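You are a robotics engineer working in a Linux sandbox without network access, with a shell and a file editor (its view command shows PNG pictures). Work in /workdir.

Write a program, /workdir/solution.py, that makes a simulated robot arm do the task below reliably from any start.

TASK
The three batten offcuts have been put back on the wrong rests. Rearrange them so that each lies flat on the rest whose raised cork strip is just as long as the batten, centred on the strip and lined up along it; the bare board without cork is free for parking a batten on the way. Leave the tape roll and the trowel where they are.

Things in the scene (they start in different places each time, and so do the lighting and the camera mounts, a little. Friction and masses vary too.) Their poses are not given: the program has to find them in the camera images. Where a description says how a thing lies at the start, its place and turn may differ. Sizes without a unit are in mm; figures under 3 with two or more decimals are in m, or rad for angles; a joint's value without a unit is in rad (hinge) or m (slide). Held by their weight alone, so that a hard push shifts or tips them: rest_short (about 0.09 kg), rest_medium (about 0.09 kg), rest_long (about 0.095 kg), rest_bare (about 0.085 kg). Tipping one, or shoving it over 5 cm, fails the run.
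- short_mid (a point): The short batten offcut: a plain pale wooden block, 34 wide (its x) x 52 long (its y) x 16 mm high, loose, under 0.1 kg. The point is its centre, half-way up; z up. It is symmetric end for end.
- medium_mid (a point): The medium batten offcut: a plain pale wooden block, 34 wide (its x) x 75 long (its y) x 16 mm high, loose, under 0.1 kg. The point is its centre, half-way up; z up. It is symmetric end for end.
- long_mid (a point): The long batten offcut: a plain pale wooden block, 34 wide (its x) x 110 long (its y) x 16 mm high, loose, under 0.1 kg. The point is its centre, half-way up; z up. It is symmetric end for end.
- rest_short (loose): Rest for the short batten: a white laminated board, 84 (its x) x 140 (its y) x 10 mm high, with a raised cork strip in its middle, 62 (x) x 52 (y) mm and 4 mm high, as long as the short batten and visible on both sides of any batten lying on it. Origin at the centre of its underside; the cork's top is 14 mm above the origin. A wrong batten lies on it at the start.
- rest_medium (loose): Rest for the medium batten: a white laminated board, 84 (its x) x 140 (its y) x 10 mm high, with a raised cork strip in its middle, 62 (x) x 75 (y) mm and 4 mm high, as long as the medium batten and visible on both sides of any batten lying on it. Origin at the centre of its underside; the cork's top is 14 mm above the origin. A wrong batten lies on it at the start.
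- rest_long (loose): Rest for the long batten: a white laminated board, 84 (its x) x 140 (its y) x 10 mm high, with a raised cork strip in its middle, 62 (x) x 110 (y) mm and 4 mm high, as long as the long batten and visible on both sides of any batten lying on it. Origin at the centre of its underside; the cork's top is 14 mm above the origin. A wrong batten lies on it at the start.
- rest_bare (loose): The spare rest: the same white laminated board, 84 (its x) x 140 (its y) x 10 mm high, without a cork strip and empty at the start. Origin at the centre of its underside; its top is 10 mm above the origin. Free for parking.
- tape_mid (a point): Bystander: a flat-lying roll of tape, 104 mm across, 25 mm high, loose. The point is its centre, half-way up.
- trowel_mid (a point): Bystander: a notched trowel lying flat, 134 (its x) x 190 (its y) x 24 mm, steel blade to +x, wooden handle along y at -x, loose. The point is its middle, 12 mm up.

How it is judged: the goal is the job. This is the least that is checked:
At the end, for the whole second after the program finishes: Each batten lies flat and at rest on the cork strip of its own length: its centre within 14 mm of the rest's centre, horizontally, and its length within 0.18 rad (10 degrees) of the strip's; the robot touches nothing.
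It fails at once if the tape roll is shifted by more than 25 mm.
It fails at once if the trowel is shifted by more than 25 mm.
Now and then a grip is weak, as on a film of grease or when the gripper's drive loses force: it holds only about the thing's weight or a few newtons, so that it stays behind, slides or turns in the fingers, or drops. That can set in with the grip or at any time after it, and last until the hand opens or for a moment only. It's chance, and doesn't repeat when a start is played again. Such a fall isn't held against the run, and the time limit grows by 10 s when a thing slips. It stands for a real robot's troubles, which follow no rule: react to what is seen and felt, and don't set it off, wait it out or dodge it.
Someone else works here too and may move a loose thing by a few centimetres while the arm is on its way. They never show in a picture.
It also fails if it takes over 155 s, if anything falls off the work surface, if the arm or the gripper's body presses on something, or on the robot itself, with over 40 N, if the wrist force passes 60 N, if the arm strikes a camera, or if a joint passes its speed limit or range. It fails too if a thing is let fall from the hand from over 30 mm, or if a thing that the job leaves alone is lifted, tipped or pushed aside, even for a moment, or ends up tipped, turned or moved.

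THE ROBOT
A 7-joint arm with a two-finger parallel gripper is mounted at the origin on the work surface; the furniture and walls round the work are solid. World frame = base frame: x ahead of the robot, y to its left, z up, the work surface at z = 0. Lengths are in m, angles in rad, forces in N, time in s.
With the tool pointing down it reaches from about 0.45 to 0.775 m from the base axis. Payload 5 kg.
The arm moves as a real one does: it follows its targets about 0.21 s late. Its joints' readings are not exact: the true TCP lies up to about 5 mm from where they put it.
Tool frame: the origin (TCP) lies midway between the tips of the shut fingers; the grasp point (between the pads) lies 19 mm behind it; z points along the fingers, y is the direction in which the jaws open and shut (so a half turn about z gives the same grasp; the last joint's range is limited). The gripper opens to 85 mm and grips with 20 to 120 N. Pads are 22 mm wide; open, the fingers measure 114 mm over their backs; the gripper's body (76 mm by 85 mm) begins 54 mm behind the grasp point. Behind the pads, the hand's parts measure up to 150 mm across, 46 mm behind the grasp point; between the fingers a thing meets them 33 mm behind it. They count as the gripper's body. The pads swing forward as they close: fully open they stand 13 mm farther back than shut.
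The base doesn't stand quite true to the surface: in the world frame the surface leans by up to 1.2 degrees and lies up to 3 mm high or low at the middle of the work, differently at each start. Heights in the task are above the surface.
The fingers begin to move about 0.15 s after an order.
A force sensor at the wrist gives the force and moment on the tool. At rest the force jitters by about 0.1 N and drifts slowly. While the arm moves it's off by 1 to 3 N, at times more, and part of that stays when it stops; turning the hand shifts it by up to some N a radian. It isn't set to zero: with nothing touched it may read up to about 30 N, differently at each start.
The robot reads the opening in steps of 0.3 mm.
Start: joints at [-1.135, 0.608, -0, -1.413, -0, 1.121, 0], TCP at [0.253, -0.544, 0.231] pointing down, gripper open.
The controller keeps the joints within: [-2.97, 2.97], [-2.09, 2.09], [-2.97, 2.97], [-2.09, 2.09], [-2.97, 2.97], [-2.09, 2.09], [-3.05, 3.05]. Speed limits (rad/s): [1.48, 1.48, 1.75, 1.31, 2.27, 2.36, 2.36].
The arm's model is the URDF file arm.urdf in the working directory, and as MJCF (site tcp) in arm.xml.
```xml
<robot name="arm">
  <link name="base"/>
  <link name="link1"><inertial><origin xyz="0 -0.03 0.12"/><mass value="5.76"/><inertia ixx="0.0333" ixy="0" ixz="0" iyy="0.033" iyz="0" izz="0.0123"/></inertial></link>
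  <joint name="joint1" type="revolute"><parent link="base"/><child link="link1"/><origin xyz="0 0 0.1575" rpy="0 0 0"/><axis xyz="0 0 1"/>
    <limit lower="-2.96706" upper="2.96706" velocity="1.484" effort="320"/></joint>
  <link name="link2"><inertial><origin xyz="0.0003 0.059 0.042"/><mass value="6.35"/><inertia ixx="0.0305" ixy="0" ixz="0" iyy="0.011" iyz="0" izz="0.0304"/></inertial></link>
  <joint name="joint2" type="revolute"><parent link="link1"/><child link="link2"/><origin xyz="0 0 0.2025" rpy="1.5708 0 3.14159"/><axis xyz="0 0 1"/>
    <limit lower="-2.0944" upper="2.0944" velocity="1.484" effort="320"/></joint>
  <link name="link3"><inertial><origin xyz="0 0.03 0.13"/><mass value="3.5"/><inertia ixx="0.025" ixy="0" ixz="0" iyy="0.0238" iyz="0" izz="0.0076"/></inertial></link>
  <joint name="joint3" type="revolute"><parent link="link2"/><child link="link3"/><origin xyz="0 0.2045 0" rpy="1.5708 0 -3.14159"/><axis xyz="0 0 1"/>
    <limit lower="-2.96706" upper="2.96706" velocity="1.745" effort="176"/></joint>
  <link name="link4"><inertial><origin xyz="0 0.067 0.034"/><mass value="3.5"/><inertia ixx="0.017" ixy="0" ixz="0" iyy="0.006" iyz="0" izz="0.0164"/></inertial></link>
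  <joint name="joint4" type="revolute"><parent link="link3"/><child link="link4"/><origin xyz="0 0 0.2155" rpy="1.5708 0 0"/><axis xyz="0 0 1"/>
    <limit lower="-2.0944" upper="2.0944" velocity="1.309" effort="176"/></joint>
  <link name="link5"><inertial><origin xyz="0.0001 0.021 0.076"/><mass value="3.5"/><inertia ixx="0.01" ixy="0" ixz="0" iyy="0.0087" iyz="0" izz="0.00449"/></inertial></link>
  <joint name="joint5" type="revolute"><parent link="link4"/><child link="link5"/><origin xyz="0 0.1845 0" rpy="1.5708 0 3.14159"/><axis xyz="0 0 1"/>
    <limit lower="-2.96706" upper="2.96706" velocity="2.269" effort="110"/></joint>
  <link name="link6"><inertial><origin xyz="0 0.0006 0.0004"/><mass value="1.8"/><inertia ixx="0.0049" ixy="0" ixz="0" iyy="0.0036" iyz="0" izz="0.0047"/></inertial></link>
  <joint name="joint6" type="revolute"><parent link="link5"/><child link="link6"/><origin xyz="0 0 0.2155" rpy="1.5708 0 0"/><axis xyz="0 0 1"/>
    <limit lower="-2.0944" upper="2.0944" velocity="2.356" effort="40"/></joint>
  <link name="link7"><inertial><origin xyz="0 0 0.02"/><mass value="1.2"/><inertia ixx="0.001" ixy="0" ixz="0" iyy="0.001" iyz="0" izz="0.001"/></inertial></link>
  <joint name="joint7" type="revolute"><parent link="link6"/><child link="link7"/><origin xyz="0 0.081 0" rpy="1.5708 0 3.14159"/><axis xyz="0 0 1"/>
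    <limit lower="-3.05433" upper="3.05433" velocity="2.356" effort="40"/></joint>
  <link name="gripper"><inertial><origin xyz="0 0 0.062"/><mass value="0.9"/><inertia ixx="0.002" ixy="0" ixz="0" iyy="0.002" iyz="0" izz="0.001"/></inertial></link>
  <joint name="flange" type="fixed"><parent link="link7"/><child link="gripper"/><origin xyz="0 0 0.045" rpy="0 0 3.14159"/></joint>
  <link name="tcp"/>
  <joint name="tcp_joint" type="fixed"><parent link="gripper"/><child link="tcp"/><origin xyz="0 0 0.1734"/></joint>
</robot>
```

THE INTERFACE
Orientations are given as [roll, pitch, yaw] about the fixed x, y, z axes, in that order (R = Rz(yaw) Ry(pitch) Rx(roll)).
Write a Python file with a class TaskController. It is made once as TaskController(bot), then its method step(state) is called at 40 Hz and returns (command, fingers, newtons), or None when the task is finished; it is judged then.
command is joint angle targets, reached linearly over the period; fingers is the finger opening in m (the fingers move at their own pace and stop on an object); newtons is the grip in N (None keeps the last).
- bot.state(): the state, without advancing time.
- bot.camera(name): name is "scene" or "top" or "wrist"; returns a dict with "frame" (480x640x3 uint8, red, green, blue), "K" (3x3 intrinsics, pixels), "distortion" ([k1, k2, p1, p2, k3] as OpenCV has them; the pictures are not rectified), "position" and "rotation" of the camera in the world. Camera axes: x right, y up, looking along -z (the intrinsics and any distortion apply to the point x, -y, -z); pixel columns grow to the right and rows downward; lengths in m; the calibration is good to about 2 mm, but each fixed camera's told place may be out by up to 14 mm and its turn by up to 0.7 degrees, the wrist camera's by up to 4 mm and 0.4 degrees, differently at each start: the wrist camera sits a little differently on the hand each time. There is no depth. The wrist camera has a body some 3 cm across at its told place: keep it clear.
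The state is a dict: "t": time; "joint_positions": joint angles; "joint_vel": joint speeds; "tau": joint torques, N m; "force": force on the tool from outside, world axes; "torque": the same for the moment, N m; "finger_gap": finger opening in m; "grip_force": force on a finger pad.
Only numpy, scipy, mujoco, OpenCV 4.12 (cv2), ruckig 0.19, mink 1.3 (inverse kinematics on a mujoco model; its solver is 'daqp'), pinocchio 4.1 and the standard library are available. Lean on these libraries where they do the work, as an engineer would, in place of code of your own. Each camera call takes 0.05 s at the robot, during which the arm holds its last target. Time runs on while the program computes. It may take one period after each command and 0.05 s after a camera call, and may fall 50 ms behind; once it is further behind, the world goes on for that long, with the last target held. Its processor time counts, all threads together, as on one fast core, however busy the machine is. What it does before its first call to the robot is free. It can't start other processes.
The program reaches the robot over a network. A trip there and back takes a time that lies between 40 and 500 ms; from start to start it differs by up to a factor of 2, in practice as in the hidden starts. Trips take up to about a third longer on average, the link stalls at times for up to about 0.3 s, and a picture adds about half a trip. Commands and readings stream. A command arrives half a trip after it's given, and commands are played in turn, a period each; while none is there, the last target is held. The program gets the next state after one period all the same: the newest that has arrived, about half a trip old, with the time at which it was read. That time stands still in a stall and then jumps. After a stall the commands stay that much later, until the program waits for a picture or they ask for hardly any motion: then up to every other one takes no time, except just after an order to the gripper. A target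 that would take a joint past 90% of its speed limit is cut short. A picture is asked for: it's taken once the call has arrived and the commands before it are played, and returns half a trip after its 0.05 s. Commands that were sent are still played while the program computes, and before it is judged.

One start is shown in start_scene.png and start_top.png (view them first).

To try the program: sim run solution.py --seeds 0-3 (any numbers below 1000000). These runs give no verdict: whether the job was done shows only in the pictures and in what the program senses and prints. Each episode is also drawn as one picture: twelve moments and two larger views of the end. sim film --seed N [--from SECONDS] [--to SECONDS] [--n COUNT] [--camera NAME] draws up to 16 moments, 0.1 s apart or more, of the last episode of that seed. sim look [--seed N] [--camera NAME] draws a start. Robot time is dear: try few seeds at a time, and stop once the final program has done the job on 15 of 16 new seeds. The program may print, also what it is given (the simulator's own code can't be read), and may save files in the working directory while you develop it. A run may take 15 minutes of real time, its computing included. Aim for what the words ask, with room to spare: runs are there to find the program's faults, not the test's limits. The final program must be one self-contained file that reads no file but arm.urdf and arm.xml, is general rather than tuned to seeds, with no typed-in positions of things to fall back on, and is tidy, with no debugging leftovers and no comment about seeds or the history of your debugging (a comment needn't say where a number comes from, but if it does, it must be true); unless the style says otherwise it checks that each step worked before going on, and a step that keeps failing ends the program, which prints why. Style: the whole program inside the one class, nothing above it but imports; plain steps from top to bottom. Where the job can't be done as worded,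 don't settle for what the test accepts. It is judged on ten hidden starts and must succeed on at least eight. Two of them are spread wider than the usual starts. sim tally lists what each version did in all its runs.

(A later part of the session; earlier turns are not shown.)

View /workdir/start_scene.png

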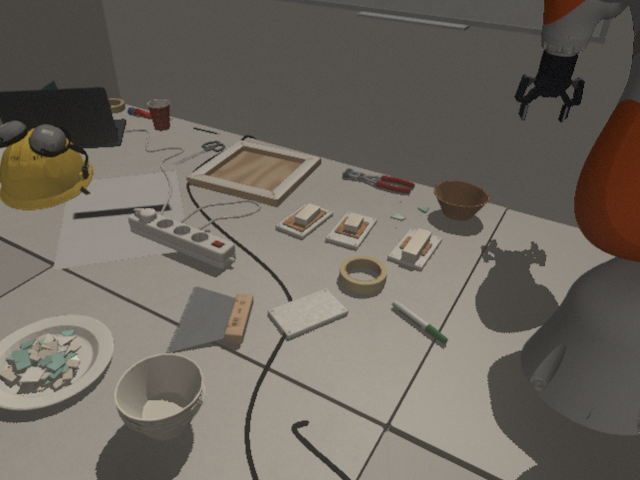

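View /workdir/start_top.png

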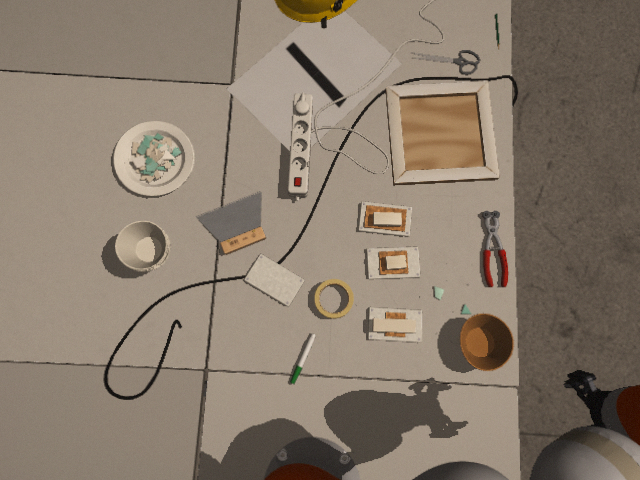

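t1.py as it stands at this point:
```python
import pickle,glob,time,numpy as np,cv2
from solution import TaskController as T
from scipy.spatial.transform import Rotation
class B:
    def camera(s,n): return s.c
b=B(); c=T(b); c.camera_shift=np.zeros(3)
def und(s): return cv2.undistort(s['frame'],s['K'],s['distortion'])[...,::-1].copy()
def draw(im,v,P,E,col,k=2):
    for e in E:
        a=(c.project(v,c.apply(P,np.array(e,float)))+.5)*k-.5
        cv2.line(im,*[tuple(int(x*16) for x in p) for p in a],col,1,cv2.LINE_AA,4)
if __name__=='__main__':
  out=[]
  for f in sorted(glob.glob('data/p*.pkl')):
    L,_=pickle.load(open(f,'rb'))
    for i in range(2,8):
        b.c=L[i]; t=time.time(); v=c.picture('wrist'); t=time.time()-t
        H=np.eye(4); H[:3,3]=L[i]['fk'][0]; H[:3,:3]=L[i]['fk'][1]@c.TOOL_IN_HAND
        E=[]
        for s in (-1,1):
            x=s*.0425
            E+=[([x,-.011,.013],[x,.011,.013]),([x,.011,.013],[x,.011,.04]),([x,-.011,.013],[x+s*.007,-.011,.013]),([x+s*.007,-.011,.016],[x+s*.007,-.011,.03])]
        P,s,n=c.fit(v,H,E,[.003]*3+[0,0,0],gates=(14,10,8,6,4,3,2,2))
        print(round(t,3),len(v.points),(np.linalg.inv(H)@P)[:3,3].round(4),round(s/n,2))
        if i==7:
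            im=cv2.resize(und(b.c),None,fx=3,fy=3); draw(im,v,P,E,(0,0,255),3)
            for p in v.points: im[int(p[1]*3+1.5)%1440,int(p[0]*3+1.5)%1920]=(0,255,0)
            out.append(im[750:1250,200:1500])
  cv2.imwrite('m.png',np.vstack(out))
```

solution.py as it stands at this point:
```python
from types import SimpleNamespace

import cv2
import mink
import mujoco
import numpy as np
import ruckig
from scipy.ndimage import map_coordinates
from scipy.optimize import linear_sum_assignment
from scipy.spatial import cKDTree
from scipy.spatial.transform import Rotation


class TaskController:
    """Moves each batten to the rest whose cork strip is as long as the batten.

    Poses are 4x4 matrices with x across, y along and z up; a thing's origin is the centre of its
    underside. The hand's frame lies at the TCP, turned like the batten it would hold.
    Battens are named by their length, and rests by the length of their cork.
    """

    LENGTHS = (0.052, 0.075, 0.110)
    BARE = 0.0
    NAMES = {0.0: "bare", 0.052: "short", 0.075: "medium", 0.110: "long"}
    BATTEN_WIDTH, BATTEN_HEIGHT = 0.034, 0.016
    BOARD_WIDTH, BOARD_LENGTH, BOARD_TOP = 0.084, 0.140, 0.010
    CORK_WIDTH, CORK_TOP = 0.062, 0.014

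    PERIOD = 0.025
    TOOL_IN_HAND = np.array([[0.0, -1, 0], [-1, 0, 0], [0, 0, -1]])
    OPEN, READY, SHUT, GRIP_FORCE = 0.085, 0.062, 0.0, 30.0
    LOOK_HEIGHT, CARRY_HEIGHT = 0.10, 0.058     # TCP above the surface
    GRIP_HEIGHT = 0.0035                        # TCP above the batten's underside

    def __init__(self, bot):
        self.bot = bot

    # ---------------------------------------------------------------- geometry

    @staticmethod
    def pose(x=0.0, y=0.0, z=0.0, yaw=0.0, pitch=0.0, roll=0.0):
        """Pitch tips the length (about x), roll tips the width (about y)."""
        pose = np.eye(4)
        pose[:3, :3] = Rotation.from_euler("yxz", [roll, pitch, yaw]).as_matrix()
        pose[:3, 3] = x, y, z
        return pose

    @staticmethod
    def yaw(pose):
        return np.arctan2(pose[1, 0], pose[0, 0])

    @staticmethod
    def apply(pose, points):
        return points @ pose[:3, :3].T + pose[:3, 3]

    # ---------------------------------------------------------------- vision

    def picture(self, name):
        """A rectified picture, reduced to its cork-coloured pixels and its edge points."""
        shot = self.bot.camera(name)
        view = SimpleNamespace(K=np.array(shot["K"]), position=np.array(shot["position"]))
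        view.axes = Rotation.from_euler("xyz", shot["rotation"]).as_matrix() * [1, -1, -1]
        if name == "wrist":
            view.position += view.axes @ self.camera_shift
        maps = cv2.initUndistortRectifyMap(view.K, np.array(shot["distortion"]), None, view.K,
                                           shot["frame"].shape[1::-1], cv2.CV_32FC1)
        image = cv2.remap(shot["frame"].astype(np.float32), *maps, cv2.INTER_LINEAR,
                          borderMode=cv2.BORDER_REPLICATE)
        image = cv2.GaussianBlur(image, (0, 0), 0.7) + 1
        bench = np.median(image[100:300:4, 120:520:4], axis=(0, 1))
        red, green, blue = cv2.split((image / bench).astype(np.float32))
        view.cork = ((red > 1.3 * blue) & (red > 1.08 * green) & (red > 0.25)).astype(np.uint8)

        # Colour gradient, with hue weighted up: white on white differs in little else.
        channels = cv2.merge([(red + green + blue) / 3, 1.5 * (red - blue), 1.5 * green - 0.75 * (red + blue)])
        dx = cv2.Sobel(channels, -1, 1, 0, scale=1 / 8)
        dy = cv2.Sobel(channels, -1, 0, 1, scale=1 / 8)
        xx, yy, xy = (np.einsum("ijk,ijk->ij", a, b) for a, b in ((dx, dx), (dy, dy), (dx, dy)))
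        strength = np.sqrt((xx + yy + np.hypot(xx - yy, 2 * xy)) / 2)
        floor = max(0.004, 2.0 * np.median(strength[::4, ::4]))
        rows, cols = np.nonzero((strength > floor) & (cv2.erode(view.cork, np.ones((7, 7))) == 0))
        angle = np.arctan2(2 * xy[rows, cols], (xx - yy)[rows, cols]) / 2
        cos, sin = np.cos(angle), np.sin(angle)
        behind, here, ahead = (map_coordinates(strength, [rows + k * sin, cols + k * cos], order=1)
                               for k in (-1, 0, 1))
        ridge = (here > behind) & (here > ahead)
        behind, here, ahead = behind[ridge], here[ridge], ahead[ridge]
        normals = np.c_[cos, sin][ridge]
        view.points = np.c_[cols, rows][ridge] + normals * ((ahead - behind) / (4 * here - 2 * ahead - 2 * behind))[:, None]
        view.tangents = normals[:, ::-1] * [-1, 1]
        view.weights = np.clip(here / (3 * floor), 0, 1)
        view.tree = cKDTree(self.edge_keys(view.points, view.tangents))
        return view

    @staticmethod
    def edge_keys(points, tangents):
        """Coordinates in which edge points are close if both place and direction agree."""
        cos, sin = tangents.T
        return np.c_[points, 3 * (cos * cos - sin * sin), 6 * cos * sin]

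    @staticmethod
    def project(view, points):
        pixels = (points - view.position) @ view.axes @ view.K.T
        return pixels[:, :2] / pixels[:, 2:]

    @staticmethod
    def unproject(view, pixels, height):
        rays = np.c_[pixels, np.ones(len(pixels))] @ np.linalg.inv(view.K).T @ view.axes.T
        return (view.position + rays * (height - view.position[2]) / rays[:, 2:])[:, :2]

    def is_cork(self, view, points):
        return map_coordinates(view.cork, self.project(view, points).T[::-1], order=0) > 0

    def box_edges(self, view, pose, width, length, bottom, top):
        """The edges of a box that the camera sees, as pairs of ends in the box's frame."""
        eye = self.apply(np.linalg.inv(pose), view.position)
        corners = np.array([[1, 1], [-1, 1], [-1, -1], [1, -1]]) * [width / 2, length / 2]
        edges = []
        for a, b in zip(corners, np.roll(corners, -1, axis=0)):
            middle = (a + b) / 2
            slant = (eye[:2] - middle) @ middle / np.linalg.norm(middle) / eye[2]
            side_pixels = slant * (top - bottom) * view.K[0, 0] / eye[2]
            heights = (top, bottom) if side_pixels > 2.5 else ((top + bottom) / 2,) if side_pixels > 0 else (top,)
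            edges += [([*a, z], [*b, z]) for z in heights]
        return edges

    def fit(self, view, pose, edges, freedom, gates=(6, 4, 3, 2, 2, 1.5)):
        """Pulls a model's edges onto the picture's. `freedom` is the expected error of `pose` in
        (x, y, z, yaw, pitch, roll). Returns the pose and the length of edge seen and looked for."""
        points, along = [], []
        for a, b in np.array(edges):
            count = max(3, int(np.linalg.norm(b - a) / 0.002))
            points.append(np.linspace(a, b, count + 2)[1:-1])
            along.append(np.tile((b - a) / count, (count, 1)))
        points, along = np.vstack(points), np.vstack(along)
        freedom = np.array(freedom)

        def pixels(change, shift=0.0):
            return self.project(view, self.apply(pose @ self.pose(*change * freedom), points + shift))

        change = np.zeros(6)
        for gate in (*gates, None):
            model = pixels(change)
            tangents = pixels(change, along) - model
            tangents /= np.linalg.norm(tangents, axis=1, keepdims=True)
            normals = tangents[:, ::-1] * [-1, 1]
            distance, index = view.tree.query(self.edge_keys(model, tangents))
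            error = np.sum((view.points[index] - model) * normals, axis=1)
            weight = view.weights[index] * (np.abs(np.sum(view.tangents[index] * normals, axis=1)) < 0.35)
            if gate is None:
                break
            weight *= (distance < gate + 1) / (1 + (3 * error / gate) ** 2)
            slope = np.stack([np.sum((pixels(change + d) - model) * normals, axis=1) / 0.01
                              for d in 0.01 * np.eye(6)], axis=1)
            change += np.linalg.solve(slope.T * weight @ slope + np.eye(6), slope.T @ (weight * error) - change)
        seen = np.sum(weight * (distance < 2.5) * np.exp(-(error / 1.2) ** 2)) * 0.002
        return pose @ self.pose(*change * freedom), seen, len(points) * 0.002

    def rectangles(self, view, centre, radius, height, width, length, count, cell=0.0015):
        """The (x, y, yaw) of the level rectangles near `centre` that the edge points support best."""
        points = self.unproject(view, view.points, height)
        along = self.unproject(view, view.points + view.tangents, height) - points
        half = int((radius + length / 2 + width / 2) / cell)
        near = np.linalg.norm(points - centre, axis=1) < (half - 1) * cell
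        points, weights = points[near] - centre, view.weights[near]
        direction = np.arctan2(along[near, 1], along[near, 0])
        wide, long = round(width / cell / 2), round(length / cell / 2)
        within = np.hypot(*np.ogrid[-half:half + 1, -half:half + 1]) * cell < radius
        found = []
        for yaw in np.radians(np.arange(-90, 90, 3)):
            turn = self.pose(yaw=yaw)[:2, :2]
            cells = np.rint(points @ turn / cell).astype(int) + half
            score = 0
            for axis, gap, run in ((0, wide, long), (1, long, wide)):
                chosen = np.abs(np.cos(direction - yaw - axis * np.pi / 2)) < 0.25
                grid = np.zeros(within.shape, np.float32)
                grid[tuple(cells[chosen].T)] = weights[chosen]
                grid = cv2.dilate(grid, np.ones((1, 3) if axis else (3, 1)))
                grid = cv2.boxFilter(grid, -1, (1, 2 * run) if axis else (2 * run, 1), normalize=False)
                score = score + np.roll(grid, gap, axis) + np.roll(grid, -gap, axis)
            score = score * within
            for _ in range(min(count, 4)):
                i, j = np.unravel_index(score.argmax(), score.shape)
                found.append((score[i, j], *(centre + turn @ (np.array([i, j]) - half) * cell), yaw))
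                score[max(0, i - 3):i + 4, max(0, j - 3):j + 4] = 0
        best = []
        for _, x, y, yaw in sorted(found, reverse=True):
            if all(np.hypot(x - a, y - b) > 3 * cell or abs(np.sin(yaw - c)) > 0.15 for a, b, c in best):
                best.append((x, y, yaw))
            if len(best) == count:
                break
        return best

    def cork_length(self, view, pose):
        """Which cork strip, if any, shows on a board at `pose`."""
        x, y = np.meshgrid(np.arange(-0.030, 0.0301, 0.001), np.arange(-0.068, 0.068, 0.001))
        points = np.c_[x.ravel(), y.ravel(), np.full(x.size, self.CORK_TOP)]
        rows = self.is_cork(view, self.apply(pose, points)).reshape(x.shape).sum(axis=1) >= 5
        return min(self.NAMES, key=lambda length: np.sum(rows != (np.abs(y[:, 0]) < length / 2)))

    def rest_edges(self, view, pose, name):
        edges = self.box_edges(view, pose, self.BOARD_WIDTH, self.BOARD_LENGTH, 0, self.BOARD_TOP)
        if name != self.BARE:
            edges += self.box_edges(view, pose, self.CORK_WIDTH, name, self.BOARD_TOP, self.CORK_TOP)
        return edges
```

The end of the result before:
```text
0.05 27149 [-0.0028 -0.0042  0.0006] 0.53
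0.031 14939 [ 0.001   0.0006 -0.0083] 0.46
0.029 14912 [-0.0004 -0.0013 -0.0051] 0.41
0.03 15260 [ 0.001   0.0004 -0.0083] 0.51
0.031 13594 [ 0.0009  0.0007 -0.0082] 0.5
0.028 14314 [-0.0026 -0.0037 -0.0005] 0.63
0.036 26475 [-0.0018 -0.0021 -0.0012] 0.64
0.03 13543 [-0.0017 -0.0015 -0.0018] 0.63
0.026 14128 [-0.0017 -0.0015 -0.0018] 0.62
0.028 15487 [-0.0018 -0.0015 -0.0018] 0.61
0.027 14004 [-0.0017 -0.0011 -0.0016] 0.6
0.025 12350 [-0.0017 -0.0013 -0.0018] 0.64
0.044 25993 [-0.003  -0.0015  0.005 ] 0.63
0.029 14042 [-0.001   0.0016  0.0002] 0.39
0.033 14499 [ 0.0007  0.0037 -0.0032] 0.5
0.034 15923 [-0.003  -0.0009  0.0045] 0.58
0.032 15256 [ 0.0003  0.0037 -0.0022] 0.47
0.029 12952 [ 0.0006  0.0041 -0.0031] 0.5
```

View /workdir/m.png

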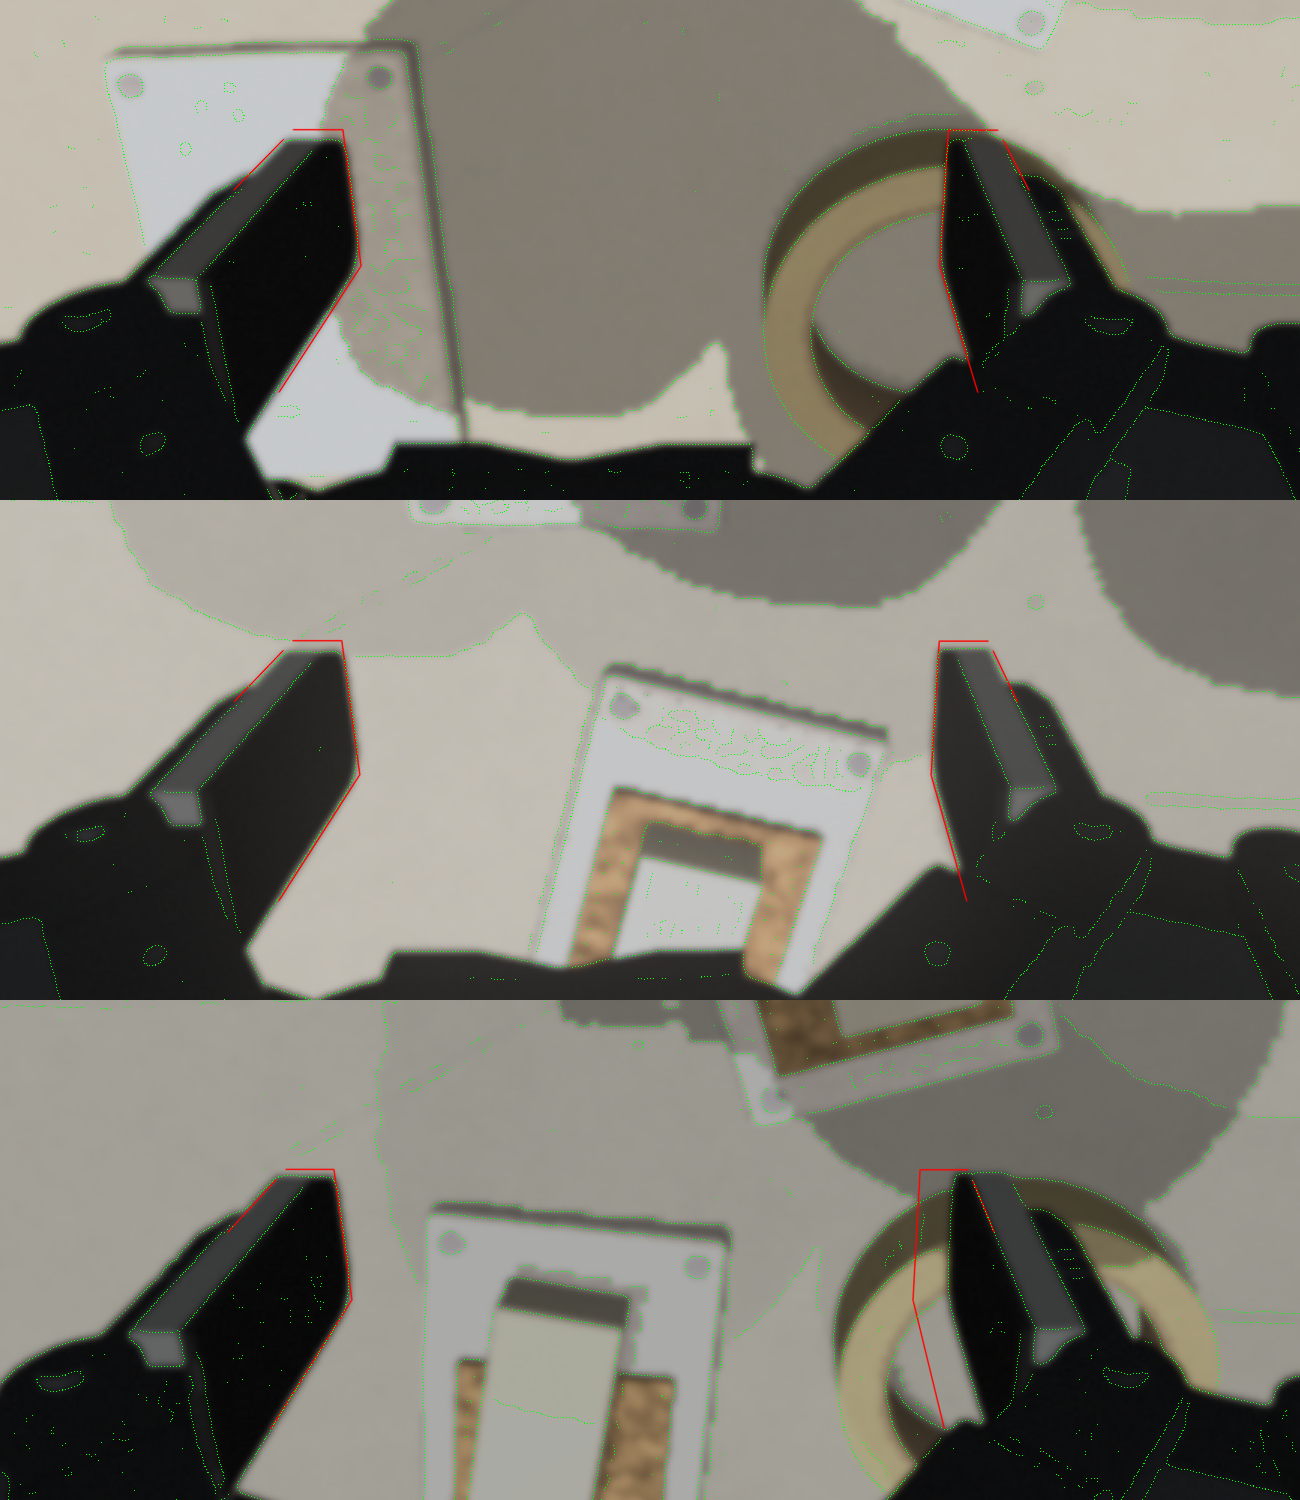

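```bash
cd /workdir; cat > t2.py <<'E'
from t1 import *
import itertools
for w in (.011,.0105,.010):
 for f in sorted(glob.glob('data/p*.pkl')):
    L,_=pickle.load(open(f,'rb'))
    for i in (2,3,5,7):
        b.c=L[i]; v=c.picture('wrist'); t=time.time()
        H=np.eye(4); H[:3,3]=L[i]['fk'][0]; H[:3,:3]=L[i]['fk'][1]@c.TOOL_IN_HAND
        E=[]
        for s in (-1,1):
            x=s*.0425
            E+=[([x,-w,.013],[x,w,.013]),([x,w,.013],[x,w,.035]),([x,-w,.013],[x+s*.007,-w,.013]),([x,-w,.013],[x+s*.007,-w,.013])]
        P,s,n=max((c.fit(v,H@c.pose(*d),E,[.003]*3+[0,0,0]) for d in itertools.product((-.002,.002),repeat=3)),key=lambda r:r[1])
        print(w,round(time.time()-t,3),(np.linalg.inv(H)@P)[:3,3].round(4),round(s/n,2))
E
python3 t2.py
```

```text
0.011 0.021 [-0.003  -0.0027  0.0006] 0.6
0.011 0.02 [-0.0027 -0.0024 -0.0003] 0.65
0.011 0.019 [-0.0029 -0.0028  0.0001] 0.61
0.011 0.019 [-0.0028 -0.0025 -0.0003] 0.6
0.011 0.019 [-0.0019 -0.0026 -0.0011] 0.71
0.011 0.019 [-0.0018 -0.0021 -0.0017] 0.73
0.011 0.018 [-0.0019 -0.0022 -0.0017] 0.68
0.011 0.019 [-0.0018 -0.002  -0.0018] 0.74
0.011 0.019 [-0.0031 -0.0021  0.005 ] 0.75
0.011 0.019 [-0.003  -0.0016  0.0043] 0.77
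0.011 0.019 [-0.003  -0.0019  0.0043] 0.69
0.011 0.022 [-0.0029 -0.0014  0.0042] 0.71
0.0105 0.019 [-0.0026 -0.0042  0.0023] 0.72
0.0105 0.019 [-0.0027 -0.003  -0.0002] 0.76
0.0105 0.019 [-0.0028 -0.0034  0.0002] 0.7
0.0105 0.019 [-0.0027 -0.0033 -0.0001] 0.73
0.0105 0.018 [-0.0019 -0.0017 -0.0006] 0.76
0.0105 0.018 [-0.0018 -0.0012 -0.0014] 0.77
0.0105 0.018 [-0.0019 -0.0013 -0.0013] 0.76
0.0105 0.019 [-0.0018 -0.001  -0.0013] 0.79
0.0105 0.019 [-0.0031 -0.0014  0.0052] 0.75
0.0105 0.019 [-0.003  -0.0013  0.0041] 0.74
0.0105 0.018 [-0.003  -0.0008  0.0048] 0.73
0.0105 0.018 [-0.0029 -0.0006  0.0045] 0.75
0.01 0.019 [-0.0028 -0.0039  0.0007] 0.91
0.01 0.019 [-0.0026 -0.0034 -0.0003] 0.93
0.01 0.023 [-0.0027 -0.0037 -0.0001] 0.91
0.01 0.023 [-0.0026 -0.0033 -0.0005] 0.92
0.01 0.021 [-0.0019 -0.0015 -0.0011] 0.91
0.01 0.018 [-0.0018 -0.0011 -0.0017] 0.92
0.01 0.02 [-0.0019 -0.0012 -0.0017] 0.88
0.01 0.02 [-0.0018 -0.001  -0.0017] 0.92
0.01 0.019 [-0.003  -0.001   0.0051] 0.92
0.01 0.026 [-0.003  -0.0006  0.0043] 0.87
0.01 0.021 [-0.003  -0.0008  0.0044] 0.88
0.01 0.021 [-0.0029 -0.0003  0.0043] 0.89
```

```bash
cd /workdir; python3 - <<'E'
s=open('solution.py').read()
s=s.replace('''from types import SimpleNamespace
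''','''from itertools import product
from types import SimpleNamespace
''')
s=s.replace('''    def __init__(self, bot):
        self.bot = bot
''','''    MAX_TRIES = 4

    def __init__(self, bot):
        self.bot = bot
        model = mujoco.MjModel.from_xml_path("arm.xml")
        self.target = mink.Configuration(model)
        self.measured = mink.Configuration(model)
        self.reach = mink.FrameTask("tcp", "site", position_cost=1.0, orientation_cost=0.15)
        self.elbow = mink.PostureTask(model, cost=[0, 0, 0.1, 0, 0, 0, 0])
        self.elbow.set_target(np.zeros(model.nq))
        self.limits = [mink.ConfigurationLimit(model, min_distance_from_limits=0.03)]

        self.state = bot.state()
        self.target.update(np.array(self.state["joint_positions"]))
        hand = self.hand()
        self.goal = np.array([*hand[:3, 3], self.yaw(hand)])    # commanded x, y, z, yaw of the hand
        self.fingers = self.OPEN
        self.camera_shift = np.zeros(3)
        self.rests, self.battens = {}, {}
        self.steps = self.job()

    def step(self, state):
        self.state = state
        try:
            next(self.steps)
        except StopIteration:
            return None
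        except RuntimeError as reason:
            print(f"Gave up: {reason}")
            return None
        return self.target.q, self.fingers, self.GRIP_FORCE

    def say(self, text):
        print(f"{self.state['t']:5.1f} s  {text}")

    # ---------------------------------------------------------------- the job

    def job(self):
        boards = self.find_boards()
        yield from self.survey(boards)

        failures = dict.fromkeys(self.LENGTHS, 0)
        while not (yield from self.all_done()):
            batten, rest = self.next_move()
            self.say(f"{self.NAMES[batten]} batten to the {self.NAMES[rest]} rest")
            problem = yield from self.transfer(batten, rest)
            if problem:
                self.say(problem)
                failures[batten] += 1
                if failures[batten] > self.MAX_TRIES:
                    raise RuntimeError(f"the {self.NAMES[batten]} batten keeps failing: {problem}")
        self.say("every batten lies centred on its own cork strip")

    def survey(self, boards):
        """Visits the boards seen from above, to measure each rest and tell which batten it carries."""
        evidence = {}
        while boards:
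            board = min(boards, key=lambda pose: np.linalg.norm(pose[:2, 3] - self.goal[:2]))
            boards = [other for other in boards if other is not board]
            if not self.rests:
                yield from self.move(*board[:2, 3], self.goal[2] - 0.05, self.hand_yaw(board))
            view = yield from self.look_at(board)
            if not self.rests:
                view = self.calibrate_camera(view)
            name, pose = self.find_rest(view, board, self.NAMES)
            if pose is None or name in self.rests:
                raise RuntimeError("a board seen from above is not a new rest when seen from close by")
            self.rests[name] = pose
            if name != self.BARE:
                evidence[name] = [self.find_seated_batten(view, length, name) for length in self.LENGTHS]

        found = list(evidence.values())
        for row, column in zip(*linear_sum_assignment([[s for s, _ in fits] for fits in found], maximize=True)):
            self.battens[self.LENGTHS[column]] = found[row][column][1]

    def all_done(self):
        """Once every batten is believed to be in place, looks at each again to be sure."""
        for name in sorted(self.LENGTHS, key=lambda n: np.linalg.norm(self.rests[n][:2, 3] - self.goal[:2])):
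            if not all(self.lies_on(batten, batten) for batten in self.LENGTHS):
                return False
            yield from self.locate(name)
        return all(self.lies_on(batten, batten) for batten in self.LENGTHS)

    def next_move(self):
        """A batten whose own rest is free goes there; otherwise one that is in the way is parked."""
        misplaced = [name for name in self.LENGTHS if not self.lies_on(name, name)]
        for name in misplaced:
            if not any(self.blocks(other, name) for other in self.LENGTHS if other != name):
                return name, name
        in_the_way = [name for name in self.LENGTHS if any(self.blocks(name, r) for r in misplaced if r != name)]
        if any(self.blocks(name, self.BARE) for name in self.LENGTHS if name not in in_the_way):
            raise RuntimeError("no rest is free")
        spare = self.rests[self.BARE][:2, 3]
        return min(in_the_way, key=lambda name: np.linalg.norm(self.battens[name][:2, 3] - spare)), self.BARE

    def transfer(self, batten, rest):
        """One checked pick and place. Returns what went wrong, if anything."""
        problem = yield from self.pick(batten)
        if not problem:
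            problem = yield from self.place(batten, rest)
        if not problem:
            yield from self.locate(batten)
            if not self.lies_on(batten, rest):
                problem = "it did not come to lie centred and flat"
        return problem

    def pick(self, name):
        yield from self.locate(name)
        batten = self.battens[name]
        x, y, z = batten[:3, 3]
        yaw = self.hand_yaw(batten)

        # Look again with the fingers just above it, in case it has been moved meanwhile.
        self.fingers = self.READY
        yield from self.move(x, y, z + 0.030, yaw)
        view = yield from self.look()
        score, again = self.fit_batten(view, name, batten, [0.002, 0.002, 0.0005, 0.03, 0.003, 0.003])
        if score < 0 or np.linalg.norm(again[:2, 3] - batten[:2, 3]) > 0.004:
            return "it is no longer where it was seen"

        if (yield from self.lower(z + self.GRIP_HEIGHT)) and self.goal[2] > z + 0.009:
            return "the fingers met something on the way down"
        yield from self.set_fingers(self.SHUT)
        if not self.holding():
            yield from self.set_fingers(self.READY)
            return "the fingers did not close on it"
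        self.in_hand = np.linalg.inv(self.pose(*self.goal)) @ batten
        self.in_hand = self.pose(y=self.in_hand[1, 3], z=self.in_hand[2, 3])
        yield from self.move(x, y, max(self.CARRY_HEIGHT + self.surface(batten), z + 0.03), yaw, speed=0.12)
        return None

    def place(self, name, rest):
        support = self.BOARD_TOP if rest == self.BARE else self.CORK_TOP

        # Stop short of the rest, where the held batten hides little of it, and measure both.
        board = self.rests[rest]
        yaw = self.hand_yaw(board)
        x, y, z = self.apply(self.pose(*board[:3, 3], yaw), np.array([0, 0.035, self.CARRY_HEIGHT]))
        if not (yield from self.carry(name, *self.within_reach(x, y), z, yaw)):
            return "it slipped out of the fingers"
        view = yield from self.look()
        self.update_rest(view, rest)

        # Line the batten up over the rest and look once more, until nothing has changed.
        for _ in range(self.MAX_TRIES):
            self.update_grip(view, name)
            board, offset = self.rests[rest], self.in_hand[1, 3]
            yaw = self.hand_yaw(board)
            x, y, z = self.apply(self.pose(*board[:3, 3], yaw), np.array([0, -offset, support]))
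            if not (yield from self.carry(name, x, y, z - self.in_hand[2, 3] + 0.020, yaw)):
                return "it slipped out of the fingers"
            view = yield from self.look()
            self.update_rest(view, rest)
            self.update_grip(view, name)
            if np.linalg.norm(self.rests[rest][:2, 3] - board[:2, 3]) < 0.003 and abs(self.in_hand[1, 3] - offset) < 0.003:
                break

        yield from self.lower(z + max(0.002, -self.in_hand[2, 3]))
        self.battens[name] = self.pose(*self.apply(board, np.array([0, 0, support])), yaw)
        yield from self.set_fingers(self.READY)
        return None

    def carry(self, name, x, y, z, yaw):
        """Moves with a batten in hand. If it is lost, notes where and returns False."""
        yield from self.move(x, y, z, yaw, speed=0.2, stop=lambda: not self.holding())
        if self.holding():
            yield from self.settle()
        if self.holding():
            return True
        hand = self.hand()
        self.battens[name] = self.pose(*hand[:2, 3], self.surface(hand), self.yaw(hand))
        return False

    # ---------------------------------------------------------------- what lies where

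    def lies_on(self, batten, rest):
        """Whether the batten lies flat, centred and lined up on the rest. Parking is less exact."""
        support, slack = (self.BOARD_TOP, 3) if rest == self.BARE else (self.CORK_TOP, 1)
        pose = np.linalg.inv(self.rests[rest]) @ self.battens[batten]
        return (np.hypot(*pose[:2, 3]) < 0.005 * slack and abs(pose[1, 0]) < 0.06 * slack
                and abs(pose[2, 3] - support) < 0.004 and pose[2, 2] > np.cos(0.06))

    def blocks(self, batten, rest):
        """Whether the batten reaches over the middle of the rest, where another would be put."""
        spine = np.linspace([0, -batten / 2, 0], [0, batten / 2, 0], 12)
        x, y, _ = np.abs(self.apply(np.linalg.inv(self.rests[rest]) @ self.battens[batten], spine)).T
        return np.any((x < 0.055) & (y < (rest or max(self.LENGTHS)) / 2 + 0.012))

    def nearest_rest(self, pose):
        return min(self.rests, key=lambda name: np.linalg.norm(self.rests[name][:2, 3] - pose[:2, 3]))

    def surface(self, pose):
        return self.rests[self.nearest_rest(pose)][2, 3] if self.rests else 0.0

    def locate(self, name):
        """Measures a batten afresh, with the rest under it, starting from where it was last known."""
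        for _ in range(self.MAX_TRIES):
            expected = self.battens[name]
            view = yield from self.look_at(expected)
            rest = self.nearest_rest(expected)
            score, pose = -1, None
            if np.linalg.norm(self.rests[rest][:2, 3] - expected[:2, 3]) < 0.07:
                self.update_rest(view, rest)
                score, pose = self.find_seated_batten(view, name, rest)
            if score < 0:
                raise RuntimeError("lost")
            self.battens[name] = pose
            if np.linalg.norm(pose[:2, 3] - expected[:2, 3]) < 0.025:
                return
        raise RuntimeError(f"cannot find the {self.NAMES[name]} batten")

    def update_rest(self, view, name):
        _, pose = self.find_rest(view, self.rests[name], [name], known_height=self.fingers == self.SHUT)
        if pose is not None:
            self.rests[name] = pose
        return pose is not None

    def update_grip(self, view, name):
        hand = self.hand()
        score, pose = self.fit_batten(view, name, hand @ self.in_hand, [0.001, 0.003, 0.001, 0.01, 0.03, 0.01])

    # ---------------------------------------------------------------- finding things

    def find_boards(self):
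        """Rough poses of the four boards, from the top camera."""
        view = self.picture("top")
        fits = []
        for x, y, yaw in self.rectangles(view, np.array([0.5, 0.0]), 0.48, self.BOARD_TOP,
                                         self.BOARD_WIDTH, self.BOARD_LENGTH, count=40, cell=0.003):
            if 0.35 < np.hypot(x, y) < 0.85:
                pose = self.pose(x, y, 0, yaw)
                pose, seen, _ = self.fit(view, pose, self.rest_edges(view, pose, self.BARE),
                                         [0.004, 0.004, 0.01, 0.04, 0, 0], gates=(3, 2, 2))
                name = self.cork_length(view, pose)
                pose, seen, total = self.fit(view, pose, self.rest_edges(view, pose, name),
                                             [0.004, 0.004, 0.01, 0.04, 0, 0], gates=(2, 2))
                fits.append((seen - 0.3 * total, name, pose))
        boards = {}
        for score, name, pose in sorted(fits, key=lambda fit: -fit[0]):
            if name not in boards and all(np.linalg.norm(pose[:2, 3] - b[:2, 3]) > 0.08 for b in boards.values()):
                boards[name] = self.pose(*pose[:2, 3], 0, self.yaw(pose))
        if len(boards) < 4:
            raise RuntimeError("the top camera does not show all four rests")
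        return list(boards.values())

    def calibrate_camera(self, view):
        """Corrects the wrist camera's told place by the outline of the fully open pads."""
        hand, edges = self.hand(), []
        for x in (-self.OPEN / 2, self.OPEN / 2):
            tip = ([x, -0.010, 0.013], [x + np.sign(x) * 0.007, -0.010, 0.013])
            edges += [tip, tip, (tip[0], [x, 0.010, 0.013]), ([x, 0.010, 0.013], [x, 0.010, 0.035])]
        pads, seen, total = max((self.fit(view, hand @ self.pose(*shift), edges, [0.003] * 3 + [0] * 3)
                                 for shift in product((-0.003, 0, 0.003), repeat=3)), key=lambda fit: fit[1])
        if seen > 0.6 * total:
            view.position += hand[:3, 3] - pads[:3, 3]
            self.camera_shift = (hand[:3, 3] - pads[:3, 3]) @ view.axes
        return view

    def find_rest(self, view, expected, names, known_height=False):
        """The name and pose of a rest, one of `names`, near `expected`; the pose is None if there is none."""
        z = expected[2, 3]
        freedom = [0.004, 0.004, 0.0002 if known_height else 0.005, 0.04, 0.004, 0.004]
        guesses = [self.pose(x, y, z, yaw) for x, y, yaw in self.rectangles(
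            view, expected[:2, 3], 0.07, z + self.BOARD_TOP, self.BOARD_WIDTH, self.BOARD_LENGTH, count=5)]
        best = 0.0, None, None
        for pose in (expected, *guesses):
            name = self.cork_length(view, pose) if len(names) > 1 else names[0]
            pose, seen, total = self.fit(view, pose, self.rest_edges(view, pose, name), freedom)
            if seen - 0.25 * total > best[0]:
                best = seen - 0.25 * total, name, pose
        return best[1:]

    def fit_batten(self, view, name, pose, freedom):
        """Refines a batten's pose. The score is positive if the picture bears it out."""
        edges = self.box_edges(view, pose, self.BATTEN_WIDTH, name, 0, self.BATTEN_HEIGHT)
        pose, seen, total = self.fit(view, pose, edges, freedom)
        top = np.array(list(product(np.linspace(-0.4, 0.4, 5) * self.BATTEN_WIDTH,
                                    np.linspace(-0.45, 0.45, 12) * name, [self.BATTEN_HEIGHT])))
        return seen - total * (0.4 + self.is_cork(view, self.apply(pose, top)).mean()), pose

    def find_seated_batten(self, view, name, rest):
        """The score and pose of the best match for a batten lying flat on a rest."""
        board = self.rests[rest]
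        z = board[2, 3] + (self.BOARD_TOP if rest == self.BARE else self.CORK_TOP)
        guesses = self.rectangles(view, board[:2, 3], 0.035, z + self.BATTEN_HEIGHT, self.BATTEN_WIDTH, name, count=10)
        return max((self.fit_batten(view, name, self.pose(x, y, z, yaw), [0.003, 0.003, 0.0002, 0.04, 0.002, 0.002])
                    for x, y, yaw in guesses), key=lambda fit: fit[0])

    # ---------------------------------------------------------------- motion

    def hand(self):
        """The hand's pose by the joint readings."""
        self.measured.update(np.array(self.state["joint_positions"]))
        pose = self.measured.get_transform_frame_to_world("tcp", "site").as_matrix()
        pose[:3, :3] = pose[:3, :3] @ self.TOOL_IN_HAND
        return pose

    def holding(self):
        return abs(self.state["finger_gap"] - self.BATTEN_WIDTH) < 0.004

    def hand_yaw(self, pose):
        """The nearest yaw that lines the hand up with `pose` and keeps the last joint in range."""
        joint_zero = np.pi / 2 + np.arctan2(pose[1, 3], pose[0, 3])
        options = [yaw for yaw in self.yaw(pose) + np.pi * np.arange(-2, 3) if abs(yaw - joint_zero) < 2.85]
        return min(options, key=lambda yaw: abs(yaw - self.goal[3]))

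    @staticmethod
    def within_reach(x, y):
        radius = np.hypot(x, y)
        return np.array([x, y]) * np.clip(radius, 0.43, 0.78) / radius

    def move(self, x, y, z, yaw, speed=0.35, stop=lambda: False):
        """Moves the hand in a straight line, braking early once `stop()` is true."""
        planner, now, then = ruckig.Ruckig(4, self.PERIOD), ruckig.InputParameter(4), ruckig.OutputParameter(4)
        now.current_position, now.target_position = self.goal.tolist(), [x, y, z, yaw]
        now.max_velocity = [speed, speed, min(speed, 0.25), 1.1]
        now.max_acceleration, now.max_jerk = [0.9, 0.9, 0.9, 4.0], [8.0, 8.0, 8.0, 35.0]
        now.synchronization = ruckig.Synchronization.Phase
        result = ruckig.Result.Working
        while result == ruckig.Result.Working:
            if stop():
                now.control_interface = ruckig.ControlInterface.Velocity
            result = planner.update(now, then)
            then.pass_to_input(now)
            self.goal = np.array(then.new_position)
            tool = self.pose(*self.goal)
            tool[:3, :3] = tool[:3, :3] @ self.TOOL_IN_HAND.T
            self.reach.set_target(mink.SE3.from_matrix(tool))
            for _ in range(2):
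                velocity = mink.solve_ik(self.target, [self.reach, self.elbow], self.PERIOD, "daqp",
                                         damping=1e-5, limits=self.limits)
                self.target.integrate_inplace(velocity, self.PERIOD)
            yield

    def settle(self, stop=lambda: False):
        """Waits until the arm has caught up with its targets."""
        for _ in range(int(2.0 / self.PERIOD)):
            if stop() or np.abs(self.state["joint_positions"] - self.target.q).max() < 0.0015:
                return
            yield

    def lower(self, z):
        """Goes straight down to `z`, slowly at the end. On contact it stops there and returns True."""
        x, y, _, yaw = self.goal
        free = self.state["force"][2]

        def touching():
            return self.state["force"][2] - free > 5.0

        yield from self.move(x, y, z + 0.008, yaw, speed=0.04, stop=touching)
        yield from self.move(x, y, z, yaw, speed=0.012, stop=touching)
        yield from self.settle(stop=touching)
        if not touching():
            return False
        yield from self.move(x, y, self.hand()[2, 3] + 0.0005, yaw)
        yield from self.settle()
        return True

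    def set_fingers(self, opening):
        """Orders an opening and waits until the fingers have reached it or stopped on something."""
        self.fingers = opening
        gaps = [self.state["finger_gap"]]
        for _ in range(int(2.5 / self.PERIOD)):
            yield
            gaps.append(self.state["finger_gap"])
            stopped = np.ptp(gaps[-6:]) < 0.0005 and self.state["grip_force"] > 5 and opening < gaps[-1]
            if stopped or abs(gaps[-1] - opening) < 0.004:
                return

    def look(self):
        yield from self.settle()
        return self.picture("wrist")

    def look_at(self, pose):
        """Looks at a thing from above and a little to one side, so that two of its sides show."""
        yaw, surface = self.hand_yaw(pose), self.surface(pose)
        x, y, z = self.apply(self.pose(*pose[:2, 3], surface, yaw), np.array([-0.025, 0, self.LOOK_HEIGHT]))
        if self.goal[2] < surface + self.CARRY_HEIGHT:
            yield from self.move(*self.goal[:2], surface + self.CARRY_HEIGHT, self.goal[3])
        self.fingers = self.OPEN
        yield from self.move(*self.within_reach(x, y), z, yaw)
        return (yield from self.look())
''')
open('solution.py','w').write(s)
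E
cat > devtail.py <<'E'

import pickle, time, os
Base = TaskController
class Bot:
    def __init__(s, bot, c): s.b, s.c = bot, c
    def state(s): return s.b.state()
    def camera(s, n):
        r = s.b.camera(n); c = s.c
        c.shots.append(dict(r, name=n, state=c.state, rests=dict(c.rests), battens=dict(c.battens), shift=c.camera_shift.copy(), fingers=c.fingers, fits=[], in_hand=getattr(c,'in_hand',None)))
        return r
class TaskController(Base):
    def __init__(s, bot):
        s.shots, s.trace = [], []
        super().__init__(Bot(bot, s))
    def step(s, st):
        try: r = super().step(st)
        except Exception:
            import traceback; print(traceback.format_exc()); r = None
        s.trace.append((st['t'], *s.goal, *s.hand()[:3,3], *st['force'], st['finger_gap'], st['grip_force'], s.fingers))
        if r is None:
            key = '%d' % (1e5*s.shots[0]['position'][0])
            print('log', key, 'shift', (1e3*s.camera_shift).round(1))
            for n in s.battens:
                P = np.linalg.inv(s.rests[n]) @ s.battens[n]
                print('  final', s.NAMES[n], (1e3*P[:3,3]).round(1), 'deg', round(np.degrees(np.arcsin(P[1,0])),1))
            pickle.dump((s.shots, np.array(s.trace)), open(f'data/r{key}.pkl', 'wb'))
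        return r
    def fit(s, view, pose, edges, *a, **k):
        r = super().fit(view, pose, edges, *a, **k)
        s.shots[-1]['fits'].append((r, edges)); return r
    def find_rest(s, *a, **k):
        r = super().find_rest(*a, **k); s.shots[-1].setdefault('out', []).append(('rest', r[0], r[1], 0)); return r
    def find_seated_batten(s, view, name, rest):
        r = super().find_seated_batten(view, name, rest); s.shots[-1].setdefault('out', []).append(('bat', name, r[1], r[0])); return r
E
cat > t3.py <<'E'
from t1 import *
E
python3 - <<'E'
s=open('/workdir/t1.py').read()
s=s.replace("    def camera(s,n): return s.c","    def camera(s,n): return s.c\n    def state(s): return dict(t=0,joint_positions=np.array([-1.135,.608,0,-1.413,0,1.121,0]))")
open('/workdir/t1.py','w').write(s)
E
cat > t3.py <<'E'
from t1 import *
out=[]
for f in sorted(glob.glob('data/p*.pkl')):
    L,_=pickle.load(open(f,'rb')); b.c=L[0]; t=time.time(); bs=c.find_boards(); print('t',time.time()-t)
    v=c.picture('top'); im=cv2.resize(und(b.c),None,fx=2,fy=2)
    for P in bs: draw(im,v,P,c.rest_edges(v,P,c.cork_length(v,P)),(0,0,255))
    row=[im[300:780,340:980]]
    for i in (3,6):
        b.c=L[i]; v=c.picture('wrist'); im=und(b.c)
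        for P in bs:
            u=c.project(v,P[None,:3,3])[0]
            if not(60<u[0]<580 and 60<u[1]<330): continue
            t=time.time(); n,Q=c.find_rest(v,P,c.NAMES)
            if Q is None: print('none'); continue
            draw(im,v,Q,c.rest_edges(v,Q,n),(0,0,255),1); c.rests[n]=Q
            r=[c.find_seated_batten(v,l,n) for l in c.LENGTHS]
            print(n,P[:3,3].round(3),Q[:3,3].round(4),[round(x[0],3) for x in r],round(time.time()-t,2))
            k=np.argmax([x[0] for x in r])
            if r[k][0]>0: draw(im,v,r[k][1],c.box_edges(v,r[k][1],.034,c.LENGTHS[k],0,.016),(255,0,0),1)
        row.append(im)
    out.append(np.hstack(row))
cv2.imwrite('m.png',np.vstack(out))
E
python3 t3.py
```

View /workdir/m.png

```text
t 0.22689342498779297
0.075 [ 0.472 -0.189  0.   ] [ 0.4682 -0.1844 -0.0092] [np.float64(0.092), np.float64(0.065), np.float64(0.005)] 0.2
0.052 [ 0.635 -0.258  0.   ] [ 0.6272 -0.2511 -0.0116] [np.float64(0.085), np.float64(0.121), np.float64(0.196)] 0.2
0.0 [ 0.674 -0.036  0.   ] [ 0.6662 -0.0354 -0.0018] [np.float64(0.02), np.float64(0.049), np.float64(0.098)] 0.21
0.11 [0.533 0.165 0.   ] [ 0.5248  0.1604 -0.0011] [np.float64(0.106), np.float64(0.157), np.float64(0.108)] 0.23
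t 0.24550771713256836
0.11 [ 0.575 -0.186  0.   ] [ 0.582  -0.1821 -0.0058] [np.float64(0.059), np.float64(0.083), np.float64(0.049)] 0.21
0.0 [ 0.383 -0.259  0.   ] [ 0.3971 -0.2527  0.0037] [np.float64(0.006), np.float64(0.019), np.float64(0.07)] 0.2
0.075 [0.547 0.009 0.   ] [ 0.5508  0.0053 -0.0051] [np.float64(0.042), np.float64(0.026), np.float64(-0.01)] 0.23
t 0.2370619773864746
0.11 [ 0.517 -0.176  0.   ] [ 0.5117 -0.1641  0.0009] [np.float64(0.048), np.float64(0.076), np.float64(0.02)] 0.22
0.075 [ 0.382 -0.256  0.   ] [ 0.3771 -0.2416  0.0015] [np.float64(0.102), np.float64(0.043), np.float64(-0.039)] 0.23
0.052 [0.592 0.006 0.   ] [0.5877 0.0111 0.0013] [np.float64(0.076), np.float64(0.116), np.float64(0.182)] 0.23
0.0 [0.451 0.154 0.   ] [0.4449 0.1582 0.0015] [np.float64(-0.006), np.float64(-0.014), np.float64(0.004)] 0.23
```

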